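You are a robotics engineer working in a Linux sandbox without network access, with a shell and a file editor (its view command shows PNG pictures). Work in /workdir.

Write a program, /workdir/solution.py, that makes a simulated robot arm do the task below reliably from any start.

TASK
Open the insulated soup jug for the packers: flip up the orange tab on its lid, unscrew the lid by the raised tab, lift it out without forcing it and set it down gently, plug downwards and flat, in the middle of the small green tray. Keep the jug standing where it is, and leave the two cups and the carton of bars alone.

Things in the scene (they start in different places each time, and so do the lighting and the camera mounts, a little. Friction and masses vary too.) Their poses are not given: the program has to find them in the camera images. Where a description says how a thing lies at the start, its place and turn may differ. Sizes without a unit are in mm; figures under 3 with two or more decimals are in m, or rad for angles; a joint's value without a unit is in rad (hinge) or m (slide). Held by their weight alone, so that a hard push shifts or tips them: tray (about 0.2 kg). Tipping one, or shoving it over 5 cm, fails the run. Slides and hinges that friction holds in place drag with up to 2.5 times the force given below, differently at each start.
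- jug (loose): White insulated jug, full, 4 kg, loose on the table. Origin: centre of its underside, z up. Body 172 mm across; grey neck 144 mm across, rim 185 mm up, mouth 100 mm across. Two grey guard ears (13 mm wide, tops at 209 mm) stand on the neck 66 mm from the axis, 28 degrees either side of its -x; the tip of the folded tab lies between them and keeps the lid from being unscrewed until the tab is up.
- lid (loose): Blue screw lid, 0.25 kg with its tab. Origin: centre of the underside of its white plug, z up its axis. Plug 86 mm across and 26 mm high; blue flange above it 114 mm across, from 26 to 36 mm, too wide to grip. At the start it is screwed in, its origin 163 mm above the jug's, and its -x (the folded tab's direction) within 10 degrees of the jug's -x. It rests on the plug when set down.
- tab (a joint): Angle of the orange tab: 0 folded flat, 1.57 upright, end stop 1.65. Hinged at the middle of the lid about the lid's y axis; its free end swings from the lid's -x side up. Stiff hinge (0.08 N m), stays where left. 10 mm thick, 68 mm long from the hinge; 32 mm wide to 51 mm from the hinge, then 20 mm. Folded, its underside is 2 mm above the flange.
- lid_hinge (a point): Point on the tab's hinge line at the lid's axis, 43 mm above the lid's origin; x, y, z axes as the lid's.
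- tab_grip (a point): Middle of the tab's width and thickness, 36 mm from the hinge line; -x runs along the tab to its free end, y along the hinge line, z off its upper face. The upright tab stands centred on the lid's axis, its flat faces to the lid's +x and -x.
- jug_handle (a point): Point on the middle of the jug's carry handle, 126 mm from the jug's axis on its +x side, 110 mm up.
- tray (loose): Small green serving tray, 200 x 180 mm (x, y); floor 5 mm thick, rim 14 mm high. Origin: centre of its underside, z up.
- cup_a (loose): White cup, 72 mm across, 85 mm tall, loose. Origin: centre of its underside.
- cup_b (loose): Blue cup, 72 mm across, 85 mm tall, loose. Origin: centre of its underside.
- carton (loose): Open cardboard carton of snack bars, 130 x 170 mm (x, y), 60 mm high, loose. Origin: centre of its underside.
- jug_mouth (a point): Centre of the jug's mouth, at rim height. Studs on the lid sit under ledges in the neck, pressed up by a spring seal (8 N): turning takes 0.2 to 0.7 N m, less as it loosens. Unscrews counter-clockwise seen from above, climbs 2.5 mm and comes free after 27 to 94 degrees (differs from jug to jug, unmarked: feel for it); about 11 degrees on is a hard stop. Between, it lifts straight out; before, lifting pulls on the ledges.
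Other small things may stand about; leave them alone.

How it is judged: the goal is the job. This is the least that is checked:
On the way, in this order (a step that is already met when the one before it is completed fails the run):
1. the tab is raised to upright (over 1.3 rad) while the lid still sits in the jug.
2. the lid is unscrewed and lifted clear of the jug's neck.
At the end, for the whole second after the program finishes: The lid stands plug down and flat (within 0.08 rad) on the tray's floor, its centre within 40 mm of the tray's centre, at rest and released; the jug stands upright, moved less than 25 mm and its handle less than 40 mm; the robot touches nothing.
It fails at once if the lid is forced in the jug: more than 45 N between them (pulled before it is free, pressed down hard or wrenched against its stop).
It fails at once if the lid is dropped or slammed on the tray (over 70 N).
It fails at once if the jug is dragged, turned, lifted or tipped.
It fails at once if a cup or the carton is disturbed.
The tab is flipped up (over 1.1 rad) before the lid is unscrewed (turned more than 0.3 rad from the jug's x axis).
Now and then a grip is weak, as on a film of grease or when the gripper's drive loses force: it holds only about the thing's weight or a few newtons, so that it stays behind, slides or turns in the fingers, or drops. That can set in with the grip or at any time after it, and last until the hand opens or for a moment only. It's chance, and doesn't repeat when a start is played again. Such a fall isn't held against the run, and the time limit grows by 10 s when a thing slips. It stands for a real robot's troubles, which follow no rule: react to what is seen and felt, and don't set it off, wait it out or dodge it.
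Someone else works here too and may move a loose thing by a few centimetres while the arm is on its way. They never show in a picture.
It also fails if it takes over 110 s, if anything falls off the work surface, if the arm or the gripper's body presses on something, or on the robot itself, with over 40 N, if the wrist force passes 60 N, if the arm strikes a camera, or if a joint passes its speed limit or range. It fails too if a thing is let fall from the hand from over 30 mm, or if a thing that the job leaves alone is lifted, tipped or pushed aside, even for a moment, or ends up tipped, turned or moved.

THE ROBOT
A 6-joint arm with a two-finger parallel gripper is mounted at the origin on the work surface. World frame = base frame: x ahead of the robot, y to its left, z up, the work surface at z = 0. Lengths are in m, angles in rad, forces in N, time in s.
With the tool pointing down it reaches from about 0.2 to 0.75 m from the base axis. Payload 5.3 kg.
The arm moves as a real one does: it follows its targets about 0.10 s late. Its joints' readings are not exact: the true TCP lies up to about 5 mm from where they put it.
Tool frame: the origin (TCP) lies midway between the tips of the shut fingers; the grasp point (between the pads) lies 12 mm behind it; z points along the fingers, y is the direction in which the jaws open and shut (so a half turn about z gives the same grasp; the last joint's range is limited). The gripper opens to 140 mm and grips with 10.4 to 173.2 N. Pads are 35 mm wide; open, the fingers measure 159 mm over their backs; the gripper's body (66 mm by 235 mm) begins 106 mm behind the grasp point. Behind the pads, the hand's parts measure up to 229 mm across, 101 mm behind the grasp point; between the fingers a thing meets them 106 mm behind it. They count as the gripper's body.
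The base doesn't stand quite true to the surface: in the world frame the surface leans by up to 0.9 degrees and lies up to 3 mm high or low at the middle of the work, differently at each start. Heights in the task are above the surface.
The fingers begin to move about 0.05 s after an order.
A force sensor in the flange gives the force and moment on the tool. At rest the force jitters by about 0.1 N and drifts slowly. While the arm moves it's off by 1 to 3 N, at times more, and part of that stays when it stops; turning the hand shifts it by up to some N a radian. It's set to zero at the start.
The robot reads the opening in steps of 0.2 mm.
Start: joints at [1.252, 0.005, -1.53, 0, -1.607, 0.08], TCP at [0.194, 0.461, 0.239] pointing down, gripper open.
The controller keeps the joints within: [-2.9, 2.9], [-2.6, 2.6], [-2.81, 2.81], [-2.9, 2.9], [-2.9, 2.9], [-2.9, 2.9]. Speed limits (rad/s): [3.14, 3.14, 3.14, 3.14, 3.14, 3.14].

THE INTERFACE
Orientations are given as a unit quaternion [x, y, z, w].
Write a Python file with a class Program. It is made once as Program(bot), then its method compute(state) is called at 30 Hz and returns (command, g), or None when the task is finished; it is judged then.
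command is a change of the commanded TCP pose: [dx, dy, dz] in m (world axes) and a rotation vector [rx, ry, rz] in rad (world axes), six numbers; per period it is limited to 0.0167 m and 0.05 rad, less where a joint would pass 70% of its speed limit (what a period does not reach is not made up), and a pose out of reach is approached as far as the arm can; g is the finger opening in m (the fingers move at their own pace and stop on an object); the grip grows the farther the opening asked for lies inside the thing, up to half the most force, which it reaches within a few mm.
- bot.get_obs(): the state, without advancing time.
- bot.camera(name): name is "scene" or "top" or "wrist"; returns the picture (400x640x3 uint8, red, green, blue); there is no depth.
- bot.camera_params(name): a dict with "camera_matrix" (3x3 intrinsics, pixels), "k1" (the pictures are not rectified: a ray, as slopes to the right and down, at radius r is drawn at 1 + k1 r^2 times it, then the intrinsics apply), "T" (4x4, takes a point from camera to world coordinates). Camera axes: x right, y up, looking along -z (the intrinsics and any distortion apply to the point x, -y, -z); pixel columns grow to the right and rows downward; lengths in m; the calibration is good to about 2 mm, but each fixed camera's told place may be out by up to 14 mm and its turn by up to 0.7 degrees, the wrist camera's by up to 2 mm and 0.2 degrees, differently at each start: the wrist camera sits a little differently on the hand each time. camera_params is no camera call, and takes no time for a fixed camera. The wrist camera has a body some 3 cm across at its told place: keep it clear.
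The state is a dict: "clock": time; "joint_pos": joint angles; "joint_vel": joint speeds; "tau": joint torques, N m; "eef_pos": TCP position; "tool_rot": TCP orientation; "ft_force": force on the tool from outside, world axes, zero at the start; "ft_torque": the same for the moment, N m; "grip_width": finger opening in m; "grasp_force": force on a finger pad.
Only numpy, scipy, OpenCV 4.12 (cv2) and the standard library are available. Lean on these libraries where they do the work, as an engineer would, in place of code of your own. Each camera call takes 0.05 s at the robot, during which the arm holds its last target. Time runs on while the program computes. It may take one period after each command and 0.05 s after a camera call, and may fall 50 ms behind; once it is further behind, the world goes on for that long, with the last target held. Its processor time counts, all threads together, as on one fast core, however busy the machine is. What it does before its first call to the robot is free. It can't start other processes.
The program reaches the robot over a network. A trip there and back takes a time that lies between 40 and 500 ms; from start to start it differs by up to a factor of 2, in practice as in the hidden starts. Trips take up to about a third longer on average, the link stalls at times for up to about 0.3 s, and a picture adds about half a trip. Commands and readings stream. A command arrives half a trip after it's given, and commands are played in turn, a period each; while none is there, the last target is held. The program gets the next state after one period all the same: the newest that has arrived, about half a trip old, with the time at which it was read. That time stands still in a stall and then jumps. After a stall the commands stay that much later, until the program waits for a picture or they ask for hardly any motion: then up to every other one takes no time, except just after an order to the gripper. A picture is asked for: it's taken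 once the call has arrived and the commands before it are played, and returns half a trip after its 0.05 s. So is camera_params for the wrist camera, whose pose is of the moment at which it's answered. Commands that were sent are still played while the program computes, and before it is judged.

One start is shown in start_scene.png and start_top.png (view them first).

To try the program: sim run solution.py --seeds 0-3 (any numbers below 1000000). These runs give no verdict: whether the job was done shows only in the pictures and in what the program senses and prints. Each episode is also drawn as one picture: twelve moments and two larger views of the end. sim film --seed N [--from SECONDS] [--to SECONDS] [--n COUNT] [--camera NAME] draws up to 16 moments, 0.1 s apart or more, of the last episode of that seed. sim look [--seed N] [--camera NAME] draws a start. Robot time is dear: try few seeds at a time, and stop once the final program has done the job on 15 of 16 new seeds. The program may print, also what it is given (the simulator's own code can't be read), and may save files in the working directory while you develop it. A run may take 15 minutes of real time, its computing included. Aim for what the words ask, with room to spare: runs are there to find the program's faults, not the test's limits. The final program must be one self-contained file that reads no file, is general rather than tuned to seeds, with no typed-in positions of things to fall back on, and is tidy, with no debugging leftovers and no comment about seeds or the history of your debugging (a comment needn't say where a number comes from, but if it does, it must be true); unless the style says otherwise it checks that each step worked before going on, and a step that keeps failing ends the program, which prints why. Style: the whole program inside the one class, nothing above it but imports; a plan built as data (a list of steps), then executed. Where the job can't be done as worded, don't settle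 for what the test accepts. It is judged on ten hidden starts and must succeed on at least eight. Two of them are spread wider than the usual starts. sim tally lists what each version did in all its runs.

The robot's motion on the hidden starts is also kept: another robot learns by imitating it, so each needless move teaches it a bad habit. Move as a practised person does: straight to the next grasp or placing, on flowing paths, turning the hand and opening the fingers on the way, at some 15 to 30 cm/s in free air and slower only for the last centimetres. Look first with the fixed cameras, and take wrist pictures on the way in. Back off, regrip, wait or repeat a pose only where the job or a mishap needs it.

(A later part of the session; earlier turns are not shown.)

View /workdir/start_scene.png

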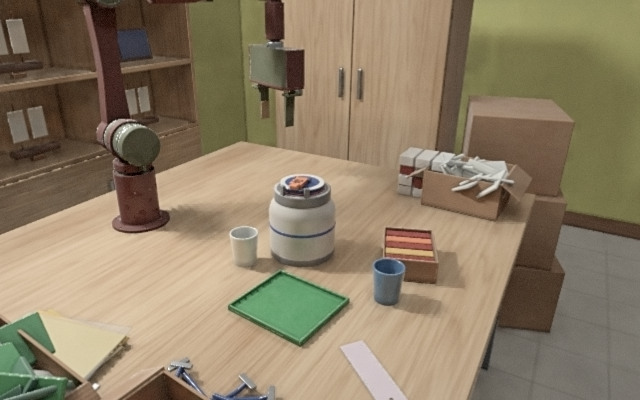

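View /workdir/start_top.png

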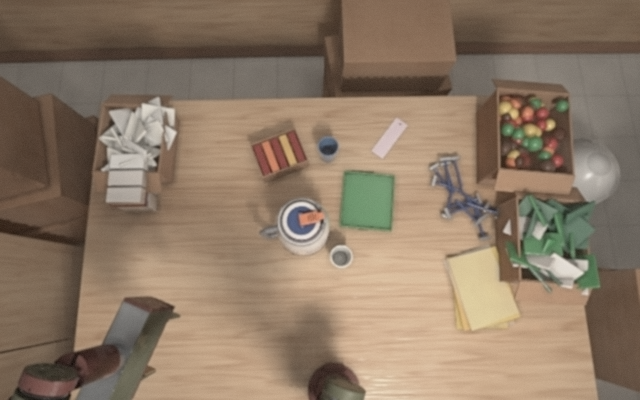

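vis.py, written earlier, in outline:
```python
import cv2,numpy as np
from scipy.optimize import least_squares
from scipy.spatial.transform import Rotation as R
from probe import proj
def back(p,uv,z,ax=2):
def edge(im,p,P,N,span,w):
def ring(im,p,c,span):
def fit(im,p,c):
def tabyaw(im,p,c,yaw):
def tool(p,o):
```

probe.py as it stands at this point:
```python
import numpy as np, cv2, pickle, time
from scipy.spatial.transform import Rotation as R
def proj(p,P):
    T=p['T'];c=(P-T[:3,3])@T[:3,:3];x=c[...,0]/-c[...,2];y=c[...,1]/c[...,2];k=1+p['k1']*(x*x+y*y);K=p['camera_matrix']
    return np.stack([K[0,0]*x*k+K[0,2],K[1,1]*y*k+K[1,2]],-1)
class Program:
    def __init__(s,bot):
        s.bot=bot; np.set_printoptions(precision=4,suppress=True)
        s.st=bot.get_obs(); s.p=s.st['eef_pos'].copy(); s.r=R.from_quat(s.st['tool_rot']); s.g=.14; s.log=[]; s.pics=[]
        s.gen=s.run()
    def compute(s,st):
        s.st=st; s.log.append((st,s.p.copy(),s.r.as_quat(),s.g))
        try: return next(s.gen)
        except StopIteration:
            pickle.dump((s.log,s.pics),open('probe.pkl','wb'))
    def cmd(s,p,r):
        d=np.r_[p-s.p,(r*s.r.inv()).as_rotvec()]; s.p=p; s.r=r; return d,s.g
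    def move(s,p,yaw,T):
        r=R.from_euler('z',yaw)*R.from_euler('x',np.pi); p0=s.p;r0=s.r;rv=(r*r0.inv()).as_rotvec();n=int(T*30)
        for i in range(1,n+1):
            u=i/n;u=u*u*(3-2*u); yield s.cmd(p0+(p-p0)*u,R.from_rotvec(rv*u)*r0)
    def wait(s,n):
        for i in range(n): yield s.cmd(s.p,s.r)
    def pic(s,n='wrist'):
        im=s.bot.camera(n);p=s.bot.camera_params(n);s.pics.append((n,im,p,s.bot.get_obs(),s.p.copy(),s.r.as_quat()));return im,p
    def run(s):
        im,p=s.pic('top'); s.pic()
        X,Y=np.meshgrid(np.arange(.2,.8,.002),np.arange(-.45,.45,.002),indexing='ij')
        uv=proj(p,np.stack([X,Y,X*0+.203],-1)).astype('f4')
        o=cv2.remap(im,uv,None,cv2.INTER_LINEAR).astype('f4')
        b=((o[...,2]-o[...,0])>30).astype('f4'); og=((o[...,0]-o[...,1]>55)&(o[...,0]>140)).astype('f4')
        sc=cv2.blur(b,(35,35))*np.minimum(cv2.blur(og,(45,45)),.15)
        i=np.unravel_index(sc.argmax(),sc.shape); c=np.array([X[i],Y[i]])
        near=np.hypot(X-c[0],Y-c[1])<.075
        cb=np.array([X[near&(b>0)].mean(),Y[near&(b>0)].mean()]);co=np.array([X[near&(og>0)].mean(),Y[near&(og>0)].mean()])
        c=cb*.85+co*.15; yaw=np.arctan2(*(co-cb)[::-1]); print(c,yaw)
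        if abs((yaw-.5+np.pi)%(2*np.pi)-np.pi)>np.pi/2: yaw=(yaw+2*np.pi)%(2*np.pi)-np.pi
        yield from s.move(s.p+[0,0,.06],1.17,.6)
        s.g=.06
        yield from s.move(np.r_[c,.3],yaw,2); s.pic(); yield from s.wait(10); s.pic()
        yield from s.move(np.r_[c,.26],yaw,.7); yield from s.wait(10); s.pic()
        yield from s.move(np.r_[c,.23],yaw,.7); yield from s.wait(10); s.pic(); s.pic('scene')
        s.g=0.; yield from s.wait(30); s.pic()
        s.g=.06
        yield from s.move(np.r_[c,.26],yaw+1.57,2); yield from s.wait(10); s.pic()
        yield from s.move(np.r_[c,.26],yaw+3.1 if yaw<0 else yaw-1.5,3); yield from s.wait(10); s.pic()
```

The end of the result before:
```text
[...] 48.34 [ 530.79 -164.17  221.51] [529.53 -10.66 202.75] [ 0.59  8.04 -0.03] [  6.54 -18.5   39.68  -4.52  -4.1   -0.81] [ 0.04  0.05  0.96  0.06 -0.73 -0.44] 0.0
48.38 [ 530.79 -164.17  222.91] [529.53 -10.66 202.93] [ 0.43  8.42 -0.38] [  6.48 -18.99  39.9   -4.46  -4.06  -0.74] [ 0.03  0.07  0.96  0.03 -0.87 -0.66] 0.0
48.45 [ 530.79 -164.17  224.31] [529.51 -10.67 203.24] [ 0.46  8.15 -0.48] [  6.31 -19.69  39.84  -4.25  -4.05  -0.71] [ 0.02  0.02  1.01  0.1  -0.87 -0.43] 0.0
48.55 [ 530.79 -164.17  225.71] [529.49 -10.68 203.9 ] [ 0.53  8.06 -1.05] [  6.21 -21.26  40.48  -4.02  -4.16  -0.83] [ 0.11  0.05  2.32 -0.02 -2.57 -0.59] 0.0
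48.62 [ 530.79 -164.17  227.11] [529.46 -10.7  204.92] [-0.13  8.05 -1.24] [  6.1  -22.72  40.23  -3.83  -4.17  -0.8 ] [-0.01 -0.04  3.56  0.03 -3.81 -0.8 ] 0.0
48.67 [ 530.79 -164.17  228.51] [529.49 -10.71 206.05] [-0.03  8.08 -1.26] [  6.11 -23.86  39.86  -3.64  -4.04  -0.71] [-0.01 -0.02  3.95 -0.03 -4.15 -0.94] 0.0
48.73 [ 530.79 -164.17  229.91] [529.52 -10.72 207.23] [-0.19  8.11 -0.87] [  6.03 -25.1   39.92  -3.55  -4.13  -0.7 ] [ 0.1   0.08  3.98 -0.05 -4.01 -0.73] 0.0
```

```bash
cd /workdir; cat > cal.py <<'E'
import pickle,sys
from vis import *
np.set_printoptions(precision=2,suppress=True,linewidth=200)
for f in sys.argv[1:]:
    log,pics=pickle.load(open(f,'rb'))[:2]
    n,im,p,o,*_=pics[1];pt=tool(p,o);uv,k=corners(im,pt,o['grip_width']);C=back(pt,uv,0)*1e3
    print(f,'cam',pt['T'][:3,3]*1e3,'f',p['camera_matrix'][0,0],'corners',C.ravel(),'mid',C.mean(0),'span',C[0,1]-C[1,1]-o['grip_width']*1e3,k)
    A=[];B=[];L=None
    for n,im,p,o,*_ in pics[2:]:
        if n!='wrist' or abs(o['eef_pos'][2]-.265)>.012 or o['clock']>16:continue
        if L is None:L=np.r_[{'p':(.585,.183),'e':(.5364,-.135)}[f[0]] if len(f)<11 else o['eef_pos'][:2],.2]
        c,_=fit(im,p,L);c,E=fit(im,p,c);M=R.from_quat(o['tool_rot']).as_matrix();print('  ',c*1e3,[len(e) for e in E])
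        A.append(np.c_[np.eye(2),-M[:2,:2]]);B.append(c[:2]*1e3)
    x=np.linalg.lstsq(np.vstack(A),np.hstack(B),rcond=None);print('  centre, delta',x[0],x[1],'true mid',C.mean(0)[:2]+x[0][2:])
E
python3 cal.py probe0.pkl exp1.pkl
python3 -c "
import pickle,cv2,numpy as np
log,pics=pickle.load(open('exp1.pkl','rb'))
im=[x[1][...,::-1] for x in pics[1:7]]
cv2.imwrite('m.png',np.vstack([np.hstack(im[i*2:i*2+2]) for i in range(3)]))"
```

View /workdir/m.png

```text
probe0.pkl cam [  87.04   11.67 -207.7 ] f 364.7486909982009 corners [ 15.47  79.68   0.    14.72 -78.41   0.  ] mid [15.1   0.64  0.  ] span 17.867932521682945 [ 0.07 -0.07]
   [584.73 182.04 202.85] [127, 121]
   [587.53 184.15 201.79] [148, 111]
   [582.54 184.7  202.98] [111, 133]
  centre, delta [585.06 184.53   2.43  -0.63] [0.] true mid [17.53  0.01]
exp1.pkl cam [  87.04   11.67 -207.69] f 364.7486909982009 corners [ 15.41  78.01   0.    15.09 -79.77   0.  ] mid [15.25 -0.88  0.  ] span 17.55249665994856 [ 0.07 -0.08]
   [ 536.38 -135.03  199.45] [100, 123]
   [ 533.76 -131.74  199.77] [112, 135]
   [ 537.88 -135.31  199.52] [126, 132]
   [ 534.24 -134.57  199.44] [97, 117]
  centre, delta [ 536.46 -132.96    2.2     1.28] [2.2] true mid [17.45  0.4 ]
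```

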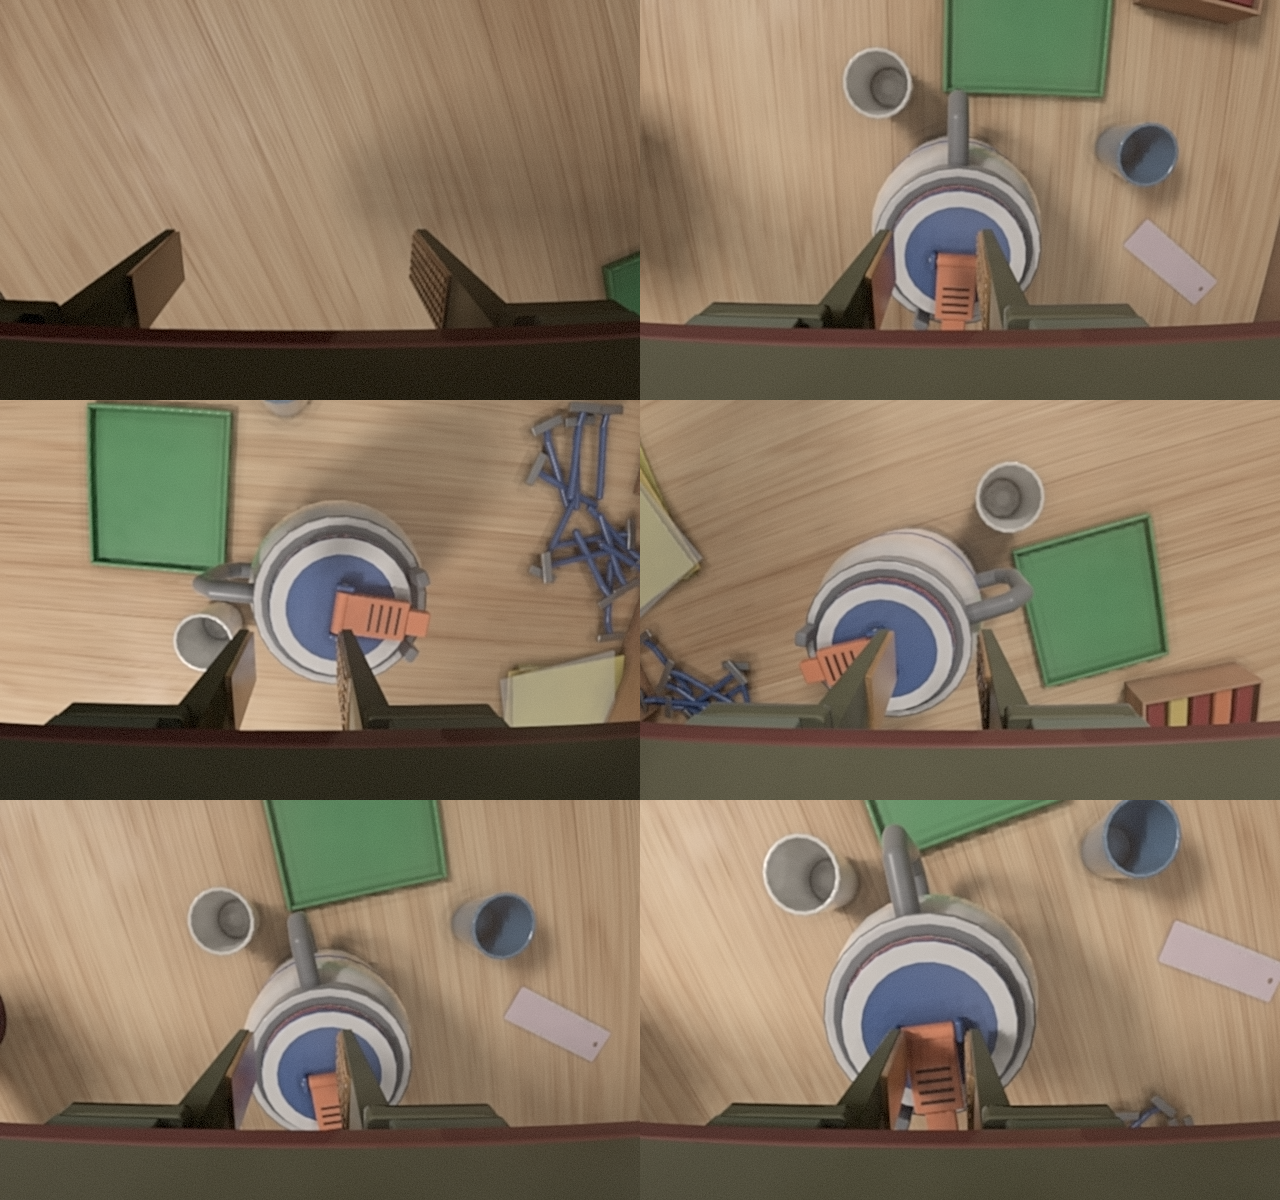

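```bash
cd /workdir; cat > solution.py <<'E'
import cv2
import numpy as np
from scipy.interpolate import BPoly
from scipy.optimize import least_squares, minimize
from scipy.signal.windows import tukey
from scipy.spatial.transform import Rotation
from scipy.stats import siegelslopes


class Program:
    RATE = 30.0
    UP = np.array([0.0, 0.0, 1.0])
    DISC_RADIUS, RING_RADIUS = 0.0437, 0.0566
    LID_HEIGHT, LID_TOP_IN_JUG, HINGE_HEIGHT = 0.036, 0.199, 0.007
    TAB_WIDTH, TAB_THICKNESS = 0.032, 0.010
    PAD_WIDTH, FINGER_THICKNESS = 0.035, 0.0094
    TRAY_SIZE, TRAY_FLOOR = (0.200, 0.180, 0.014), 0.005

    def __init__(self, bot):
        self.bot = bot
        self.state = bot.get_obs()
        self.pos = np.array(self.state["eef_pos"], float)
        self.yaw = self.hand_yaw()
        self.opening = 0.14
        self.commands = self.execute()

    def compute(self, state):
        self.state = state
        return next(self.commands, None)

    # ---------------------------------------------------------------- motion

    def step(self, pos=None, yaw=None):
        """One period's command: go to this position and heading, tool pointing down."""
        pos = self.pos if pos is None else pos
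        yaw = self.yaw if yaw is None else yaw
        command = np.r_[pos - self.pos, 0.0, 0.0, yaw - self.yaw]
        self.pos, self.yaw = np.array(pos, float), yaw
        return command, self.opening

    def pause(self, seconds):
        for _ in range(round(seconds * self.RATE)):
            yield self.step()

    def progress(self, cruise_time, ramp):
        """Share of a move done after each period, with smooth ramps at both ends."""
        total = max(cruise_time + ramp, 2 * np.sqrt(cruise_time * ramp), 0.15)
        speed = tukey(int(np.ceil(total * self.RATE)) + 2, min(1.0, 2 * ramp / total))[1:-1]
        return np.cumsum(speed) / speed.sum()

    def glide(self, points, yaw=None, opening=None, speed=0.28, turn_rate=1.0, ramp=0.45):
        """Follow the Bezier curve from here through the control points to the last one."""
        curve = BPoly(np.array([self.pos, *points])[:, None], [0, 1])
        u = np.linspace(0, 1, 100)
        length = np.r_[0, np.cumsum(np.linalg.norm(np.diff(curve(u), axis=0), axis=1) + 1e-9)]
        yaw0, opening0 = self.yaw, self.opening
        turn = 0.0 if yaw is None else yaw - yaw0
        for s in self.progress(max(length[-1] / speed, abs(turn) / turn_rate), ramp):
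            if opening is not None:
                self.opening = opening0 + s * (opening - opening0)
            yield self.step(curve(np.interp(s * length[-1], length, u)), yaw0 + s * turn)

    def hand_pose(self):
        pose = np.eye(4)
        pose[:3, :3] = Rotation.from_quat(self.state["tool_rot"]).as_matrix()
        pose[:3, 3] = self.state["eef_pos"]
        return pose

    def hand_yaw(self):
        pose = self.hand_pose()
        return np.arctan2(pose[1, 0], pose[0, 0])

    @staticmethod
    def heading(yaw):
        return np.array([np.cos(yaw), np.sin(yaw), 0.0])

    @staticmethod
    def wrap(angle, period=2 * np.pi):
        return (angle + period / 2) % period - period / 2

    # ---------------------------------------------------------------- cameras

    @staticmethod
    def project(camera, points):
        local = (points - camera["T"][:3, 3]) @ camera["T"][:3, :3]
        slope = local[..., :2] / local[..., 2:] * [-1, 1]
        slope = slope * (1 + camera["k1"] * np.minimum((slope ** 2).sum(-1, keepdims=True), 3.0))
        return slope * np.diag(camera["camera_matrix"])[:2] + camera["camera_matrix"][:2, 2]

    @staticmethod
    def unproject(camera, pixels, level, axis=2):
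        """Where the pixels' rays meet the plane on which the given coordinate is level."""
        slope = cv2.undistortPoints(np.reshape(pixels, (-1, 1, 2)).astype(float), camera["camera_matrix"],
                                    np.array([camera["k1"], 0, 0, 0]))[:, 0]
        rays = np.c_[slope * [1, -1], -np.ones(len(slope))] @ camera["T"][:3, :3].T
        eye = camera["T"][:3, 3]
        return eye + rays * ((level - eye[axis]) / rays[:, [axis]])

    def find_edges(self, image, camera, points, normals, reach, weights):
        """Steepest rise of a colour mix along each normal: its pixel, and the colours before and after."""
        pixels = self.project(camera, points)
        across = self.project(camera, points + 0.001 * normals) - pixels
        across /= np.linalg.norm(across, axis=1, keepdims=True)
        offsets = np.arange(-reach - 2, reach + 2.01, 0.25)
        samples = (pixels[:, None] + offsets[:, None] * across[:, None]).astype(np.float32)
        colours = cv2.remap(image, samples, None, cv2.INTER_CUBIC) + 1
        rise = cv2.GaussianBlur(np.gradient(colours @ np.float32(weights), axis=1), (13, 1), 2.5)
        rows, best = np.arange(len(pixels)), rise[:, 8:-8].argmax(1) + 8
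        a, b, c = (rise[rows, best + k] for k in (-1, 0, 1))
        found = offsets[best] + 0.25 * np.clip((a - c) / (2 * (a - 2 * b + c) - 1e-9), -0.5, 0.5)
        return pixels + found[:, None] * across, colours[rows, best - 8], colours[rows, best + 8]

    def silhouette(self, camera, solids, corner=(0, 0), shape=(400, 640)):
        """Picture (0 to 1) of convex solids given by their vertices, in a window starting at corner."""
        picture = np.zeros((shape[0] * 3, shape[1] * 3), np.uint8)
        for vertices in solids:
            pixels = (self.project(camera, vertices) - corner) * 3 + 1
            cv2.fillConvexPoly(picture, cv2.convexHull(np.int32(np.round(pixels * 16))), 255, shift=4)
        return cv2.resize(picture, shape[::-1], interpolation=cv2.INTER_AREA).astype(np.float32) / 255

    @staticmethod
    def box(xs, ys, zs):
        return np.array([[x, y, z] for x in xs for y in ys for z in zs])

    def calibrate_wrist_camera(self):
        """Fix the camera's pose on the hand from where it sees the corners of the open fingers."""
        told = self.bot.camera_params("wrist")
        image = self.bot.camera("wrist").astype(np.float32)
        self.state = self.bot.get_obs()
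        camera = dict(told, T=np.linalg.inv(self.hand_pose()) @ told["T"])
        face, back = self.PAD_WIDTH / 2, self.state["grip_width"] / 2 + self.FINGER_THICKNESS
        corners, pixels = np.array([[face, back, 0], [face, -back, 0]]), []
        for corner, side in zip(corners, (1, -1)):
            for reach in (8, 3):
                along = corner + np.linspace(0.004, 0.04, 30)[:, None] * [0, 0.07 * side, -1]
                edge = self.find_edges(image, camera, along, np.array([0, side, 0]), reach, [1, 1, 1])[0]
                edge = self.unproject(camera, edge, face, axis=0)
                slope, y0 = siegelslopes(edge[:, 1], edge[:, 2])
                tip = corner - np.linspace(0.0015, 0.004, 6)[:, None] * [0, side, 0]
                edge = self.find_edges(image, camera, tip, np.array([1, 0, 0]), reach, [1, 1, 1])[0]
                z = np.median(self.unproject(camera, edge, face, axis=0)[:, 2])
                corner = np.array([face, y0 + slope * z, z])
            pixels.append(self.project(camera, corner))
        shift = least_squares(lambda d: (self.project(camera, corners - d) - pixels).ravel(),
                              np.zeros(3), x_scale=0.001).x
        if np.abs(shift).max() < 0.006:
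            camera["T"][:3, 3] += shift
        self.wrist_camera = camera

    def top_view(self):
        image = self.bot.camera("top").astype(np.float32)
        return image, self.bot.camera_params("top"), np.ones(image.shape[:2], np.float32)

    def wrist_view(self):
        """Let the arm settle; return the picture, its camera, and where the hand leaves it clear."""
        yield from self.pause(0.17)
        image = self.bot.camera("wrist").astype(np.float32)
        self.state = self.bot.get_obs()
        inner = self.state["grip_width"] / 2
        fingers = [np.r_[self.box((-0.019, 0.019), (inner - 0.001, inner + 0.011), [0.001]),
                         self.box((-0.019, 0.019), (inner - 0.001, inner + 0.019), [-0.1])] * [1, side, 1]
                   for side in (1, -1)]
        clear = 1 - self.silhouette(self.wrist_camera, fingers)
        body_row = self.project(self.wrist_camera, np.array([0.033, 0, -0.100]))[1]
        clear[int(min(body_row, 300)):] = 0
        return image, dict(self.wrist_camera, T=self.hand_pose() @ self.wrist_camera["T"]), clear

    # ---------------------------------------------------------------- finding things

    def flatten(self, view, layer, centre, reach, level, cell):
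        """Resample a layer of a view onto a level square; hidden cells are 0."""
        ticks = np.arange(-reach, reach, cell)
        grid = np.stack(np.meshgrid(centre[0] + ticks, centre[1] + ticks, [level], indexing="ij"), -1)[:, :, 0]
        pixels = self.project(view[1], grid).astype(np.float32)
        return cv2.remap(layer * view[2], pixels, None, cv2.INTER_LINEAR), grid

    @staticmethod
    def tint(image, channel, other, low, high):
        """How far one colour channel outweighs another: 0 at a share of low, 1 at high."""
        a, b = image[..., channel], image[..., other]
        return np.clip(((a - b) / (a + b + 10) - low) / (high - low), 0, 1)

    def spot_lid(self, view, centre, reach, level):
        """Best match of a blue disc in a white ring with orange on it: (score, centre of its top)."""
        image, cell = view[0], 0.003
        blue = self.tint(image, 2, 0, 0.03, 0.13)
        orange = self.tint(image, 0, 1, 0.13, 0.19)
        white = np.clip((image.min(2) / (image.max(2) + 1) - 0.68) / 0.12, 0, 1) * (image.max(2) > 90)
        radius = np.hypot(*np.mgrid[-20:21, -20:21]) * cell
        disc, ring = radius < self.DISC_RADIUS, (radius > self.DISC_RADIUS) & (radius < self.RING_RADIUS)
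        shares = []
        for layer, zone in ((blue + orange, disc), (white - blue, ring), (blue, disc), (orange, disc)):
            flat, grid = self.flatten(view, np.float32(layer), centre, reach, level, cell)
            shares.append(cv2.filter2D(flat, -1, np.float32(zone / zone.sum())))
        score = (shares[0] + shares[1]) / 2 * (shares[2] > 0.2) * (shares[3] > 0.02)
        best = np.unravel_index(score.argmax(), score.shape)
        return score[best], grid[best]

    def fit_lid(self, view, centre):
        """Centre of the lid's top, in all three axes, from the edges of its white ring; None if unseen."""
        image, camera, clear = view
        spokes = np.array([self.heading(a) for a in np.linspace(0, 2 * np.pi, 150, endpoint=False)])
        for reach in (9, 5, 3):
            pixels, radii = [], []
            for radius, side in ((self.DISC_RADIUS, 1), (self.RING_RADIUS, -1)):
                edge, dark, light = self.find_edges(image, camera, centre + radius * spokes, side * spokes,
                                                    reach if side > 0 else min(reach, 4), [1, 0, 0])
                good = (np.ptp(light, axis=1) < 0.25 * light.max(1)) & (dark[:, 0] < 0.7 * light[:, 0])
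                good &= dark[:, 2] > (1.2 * dark[:, 0] if side > 0 else 0.92 * dark[:, 1])
                good &= cv2.remap(clear, np.float32(edge[:, None]), None, cv2.INTER_LINEAR)[:, 0] > 0.9
                pixels += list(edge[good])
                radii += [radius] * good.sum()
            if len(pixels) < 40:
                return None
            fit = least_squares(
                lambda c: np.linalg.norm(self.unproject(camera, pixels, c[2]) - c, axis=1) - radii,
                centre, loss="soft_l1", f_scale=0.0003, x_scale=0.001, gtol=None, xtol=1e-5)
            centre = fit.x
        return centre if np.median(np.abs(fit.fun)) < 0.0015 else None

    def fit_outline(self, view, layer, solids, starts, steps, window):
        """Parameters for which solids(parameters) best covers the layer, and the overlap reached."""
        _, camera, clear = view
        x, y, width, height = cv2.boundingRect(np.int32(np.clip(self.project(camera, window), 0, [639, 399])))
        seen, weight = layer[y:y + height, x:x + width], clear[y:y + height, x:x + width]

        def mismatch(parameters):
            drawn = self.silhouette(camera, solids(parameters), (x, y), seen.shape)
            return -2 * (drawn * seen * weight).sum() / (((drawn + seen) * weight).sum() + 1)

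        start = np.array(min(starts, key=mismatch), float)
        simplex = np.vstack([start, start + np.diag(steps)])
        fit = minimize(mismatch, start, method="Nelder-Mead",
                       options=dict(initial_simplex=simplex, maxfev=35 * len(steps)))
        return fit.x, -fit.fun

    def fit_tab(self, view, centre, yaws, angles):
        """Direction in which the tab folds and its angle, tried from the given guesses; and the overlap."""
        parts = [self.box((-0.005, 0.051), (-0.016, 0.016), (-0.005, 0.005)),
                 self.box((0.051, 0.068), (-0.010, 0.010), (-0.005, 0.005))]
        hinge = centre + self.HINGE_HEIGHT * self.UP

        def solids(pose):
            turn = Rotation.from_euler("ZY", [pose[0], -np.clip(pose[1], 0, 1.65)]).as_matrix()
            return [hinge + part @ turn.T for part in parts]

        (yaw, angle), overlap = self.fit_outline(
            view, self.tint(view[0], 0, 1, 0.13, 0.19), solids, [(y, a) for y in yaws for a in angles],
            (0.1, 0.1), hinge + self.box((-0.07, 0.07), (-0.07, 0.07), (0, 0.04)))
        return yaw, np.clip(angle, 0, 1.65), overlap

    def spot_tray(self, view, centre, reach, level):
        """Best match of the green rectangle: (score, centre of its underside, yaw)."""
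        cell, (length, width, height) = 0.005, self.TRAY_SIZE
        green = self.tint(view[0], 1, 0, 0.03, 0.13) * self.tint(view[0], 1, 2, 0.0, 0.06)
        flat, grid = self.flatten(view, 1.5 * green - 0.5, centre, reach, level + height, cell)
        x, y = np.mgrid[-28:29, -28:29] * cell
        matches = []
        for yaw in np.arange(0, np.pi, np.pi / 24):
            c, s = np.cos(yaw), np.sin(yaw)
            zone = (np.abs(c * x + s * y) < length / 2) & (np.abs(c * y - s * x) < width / 2)
            score = cv2.filter2D(flat, -1, np.float32(zone / zone.sum()), borderType=cv2.BORDER_CONSTANT)
            best = np.unravel_index(score.argmax(), score.shape)
            matches.append((score[best], grid[best] - height * self.UP, yaw))
        return max(matches, key=lambda match: match[0])
E
cat > mk.py <<'E'
# builds dev.py = solution.py + logging wrapper (+ optional experiment overrides)
import sys
s=open('solution.py').read().replace('class Program:','class Base:')
extra=open(sys.argv[1]).read() if len(sys.argv)>1 else ''
open('dev.py','w').write(s+'''
import pickle,time,os
class Spy:
    def __init__(s,bot,pics): s.bot=bot;s.pics=pics
    def get_obs(s): return s.bot.get_obs()
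    def camera_params(s,n): return s.bot.camera_params(n)
    def camera(s,n):
        im=s.bot.camera(n);s.pics.append([n,im,None if n=='wrist' else s.bot.camera_params(n),s.bot.get_obs()]);return im
class Program(Base):
    def __init__(s,bot):
        np.set_printoptions(precision=4,suppress=True,linewidth=200)
        s.log=[];s.pics=[];s.name='logs/%d.pkl'%(time.time()*1000%1e9);print(s.name)
        super().__init__(Spy(bot,s.pics))
    def say(s,*a): print('%.1f'%s.state['clock'],*[round(float(x),4) if isinstance(x,(float,np.floating)) else x for x in a])
    def dump(s): pickle.dump((s.log,s.pics,getattr(s,'wrist_camera',None)),open(s.name,'wb'))
    def compute(s,st):
        s.log.append((st,s.pos.copy(),s.yaw,s.opening))
        try: r=super().compute(st)
        except Exception: s.dump();raise
        if r is None or len(s.log)%150==0: s.dump()
        return r
    def fit_lid(s,*a):
        r=super().fit_lid(*a);s.say('  fit_lid',r);return r
    def fit_tab(s,*a):
        r=super().fit_tab(*a);s.say('  fit_tab',*r);return r
    def spot_lid(s,*a):
        r=super().spot_lid(*a);s.say('  spot_lid',*r);return r
    def spot_tray(s,*a):
        r=super().spot_tray(*a);s.say('  spot_tray',*r);return r
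'''+extra)
E
cat > x2.py <<'E'
    def mark(s,t): s.say(t,s.state['eef_pos'],s.pos,s.state['ft_force'],s.state['ft_torque'],s.state['grip_width'],s.state['grasp_force'])
    def execute(s):
        Z=s.UP
        s.calibrate_wrist_camera(); print(s.wrist_camera['T'][:3,3])
        v=s.top_view(); _,L=s.spot_lid(v,(.5,0),.5,.199); s.spot_tray(v,(.5,0),.5,0)
        ty,_,_=s.fit_tab(v,L,np.arange(0,6.28,.3),[0])
        q1=np.arctan2(L[1],L[0]); yaw=q1+.4+s.wrap(ty-q1-.4,np.pi)
        yield from s.glide([L+.09*Z-.01*s.heading(yaw)],yaw,.06)
        v=yield from s.wrist_view(); _,L=s.spot_lid(v,L,.12,.199); L=s.fit_lid(v,L); ty,_,_=s.fit_tab(v,L,[ty],[0])
        yaw+=s.wrap(ty-yaw,np.pi); r=.032
        yield from s.glide([L+.03*Z+r*s.heading(ty)],yaw,.046,speed=.2,ramp=.3)
        v=yield from s.wrist_view(); L2=s.fit_lid(v,L); s.fit_tab(v,L2,[ty],[0]); s.mark('look')
        s.pos=s.state['eef_pos'].copy()
        d=s.heading(ty)
        yield from s.glide([L+.002*Z+r*d],speed=.1,ramp=.3); yield from s.pause(.5); s.mark('down')
        yield from s.glide([s.pos],opening=.033); yield from s.pause(.3)
        while s.state['grasp_force']<7 and s.opening>.03:
            s.opening-=.00004; yield s.step()
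        yield from s.pause(.5); s.mark('pinch %f'%s.opening)
        p=s.pos.copy()
        for u in s.progress(1.6,.4):
            a=1.5*u; yield s.step(p+.037*((np.cos(a)-1)*d+np.sin(a)*Z))
        yield from s.pause(.4); s.mark('arc'); v=yield from s.wrist_view()
        s.opening=.085; yield from s.pause(.2)
        yield from s.glide([L+.025*Z],yaw-np.pi/2,turn_rate=1.4,ramp=.3)
        v=yield from s.wrist_view(); L2=s.fit_lid(v,L); s.fit_tab(v,L2,[ty],[.6,1,1.5]); s.mark('regrip'); s.bot.camera('scene')
        M0=s.state['ft_torque'][2]
        for g in np.linspace(s.opening,.011,20): s.opening=g; yield s.step()
        while s.state['grasp_force']<25 and s.opening>.007:
            s.opening-=.00005; yield s.step()
        yield from s.pause(.5); s.mark('flat %f'%s.opening); y0=s.yaw
        while s.yaw-y0<2 and abs(s.state['ft_torque'][2]-M0)<.9: yield s.step(yaw=s.yaw+.004)
        yield from s.pause(.4); s.mark('stop %f'%(s.yaw-y0))
        yield from s.glide([s.pos],s.yaw-.11,turn_rate=.3); yield from s.pause(.4); F=s.state['ft_force'][2]
        for i in range(100):
            yield s.step(s.pos+Z*(.0002 if i<40 else .001))
            if s.state['ft_force'][2]-F<-18: break
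        v=yield from s.wrist_view(); s.fit_lid(v,s.pos-.025*Z); s.mark('lift')
E
mkdir -p logs; python3 mk.py x2.py; sim run dev.py --seeds 2; python3 plot.py $(ls -t logs/*|head -1) 4 100
```

View /workdir/m.png

```text
seed 2: ran (38.68 s, 0.4 s of it while the program computed)
  peaks (forces smoothed over 0.04 s; joint_speed as a share of its limit): {'wrist_N': 10.07, 'joint_speed': 0.43}
  printed:
    logs/220298844.pkl
    [ 0.0902  0.0108 -0.2093]
    0.4   spot_lid 0.7376 [0.489 0.19  0.199]
    0.4   spot_tray 0.8968 [ 0.625 -0.2    0.   ] 0.0
    0.4   fit_tab 3.177 0.0 0.6912
    3.2   spot_lid 0.8365 [0.48  0.184 0.199]
    3.2   fit_lid [0.4795 0.1835 0.1998]
    3.2   fit_tab 3.0988 0.034 0.9478
    4.3   fit_lid [0.4798 0.1847 0.201 ]
    4.3   fit_tab 3.097 0.0 0.9581
    4.3 look [0.448  0.1843 0.2302] [0.4475 0.1848 0.2298] [-0.759  -1.2839  0.445 ] [-0.0103 -0.0065 -0.0126] 0.0461 0.0
    5.4 down [0.4472 0.1857 0.2022] [0.4475 0.1848 0.2018] [-1.9856 -1.1147  0.6934] [-0.0084 -0.0138 -0.0286] 0.0461 0.0
    7.7 pinch 0.031880 [0.4472 0.1857 0.2022] [0.4475 0.1848 0.2018] [-2.5891 -1.4227  0.6616] [-0.0222  0.0774 -0.1656] 0.0322 12.8357
    10.0 arc [0.4818 0.1842 0.2388] [0.4819 0.1834 0.2387] [-2.6808 -0.5153 -0.3947] [ 0.0813  0.0895 -0.0324] 0.0318 0.4459
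    12.5   fit_lid [0.4807 0.1843 0.1996]
    12.5   fit_tab 3.0864 1.0846 0.8601
    12.5 regrip [0.4794 0.183  0.2239] [0.4795 0.1835 0.2248] [-2.9556  0.2677  0.1861] [-0.0265 -0.0167 -0.0061] 0.0849 0.0
    15.3 flat 0.009050 [0.4803 0.1843 0.2254] [0.4795 0.1835 0.2248] [ 0.3057  1.3763 -1.8511] [ 0.1542 -1.0278  0.0265] 0.01 36.3503
    32.3 stop 2.000000 [0.479  0.184  0.2247] [0.4795 0.1835 0.2248] [-0.6507 -0.8561  5.5943] [ 0.1605 -0.423  -0.6145] 0.0098 36.2237
    37.3   fit_lid [0.4794 0.1846 0.2686]
    37.3 lift [0.4792 0.1842 0.293 ] [0.4795 0.1835 0.2928] [-0.8399 -0.5658 -3.1992] [ 0.0001  0.0065 -0.0093] 0.0098 35.6346
seed 2 drawn, picture: /workdir/pics/film_4_2.png
1 run
```

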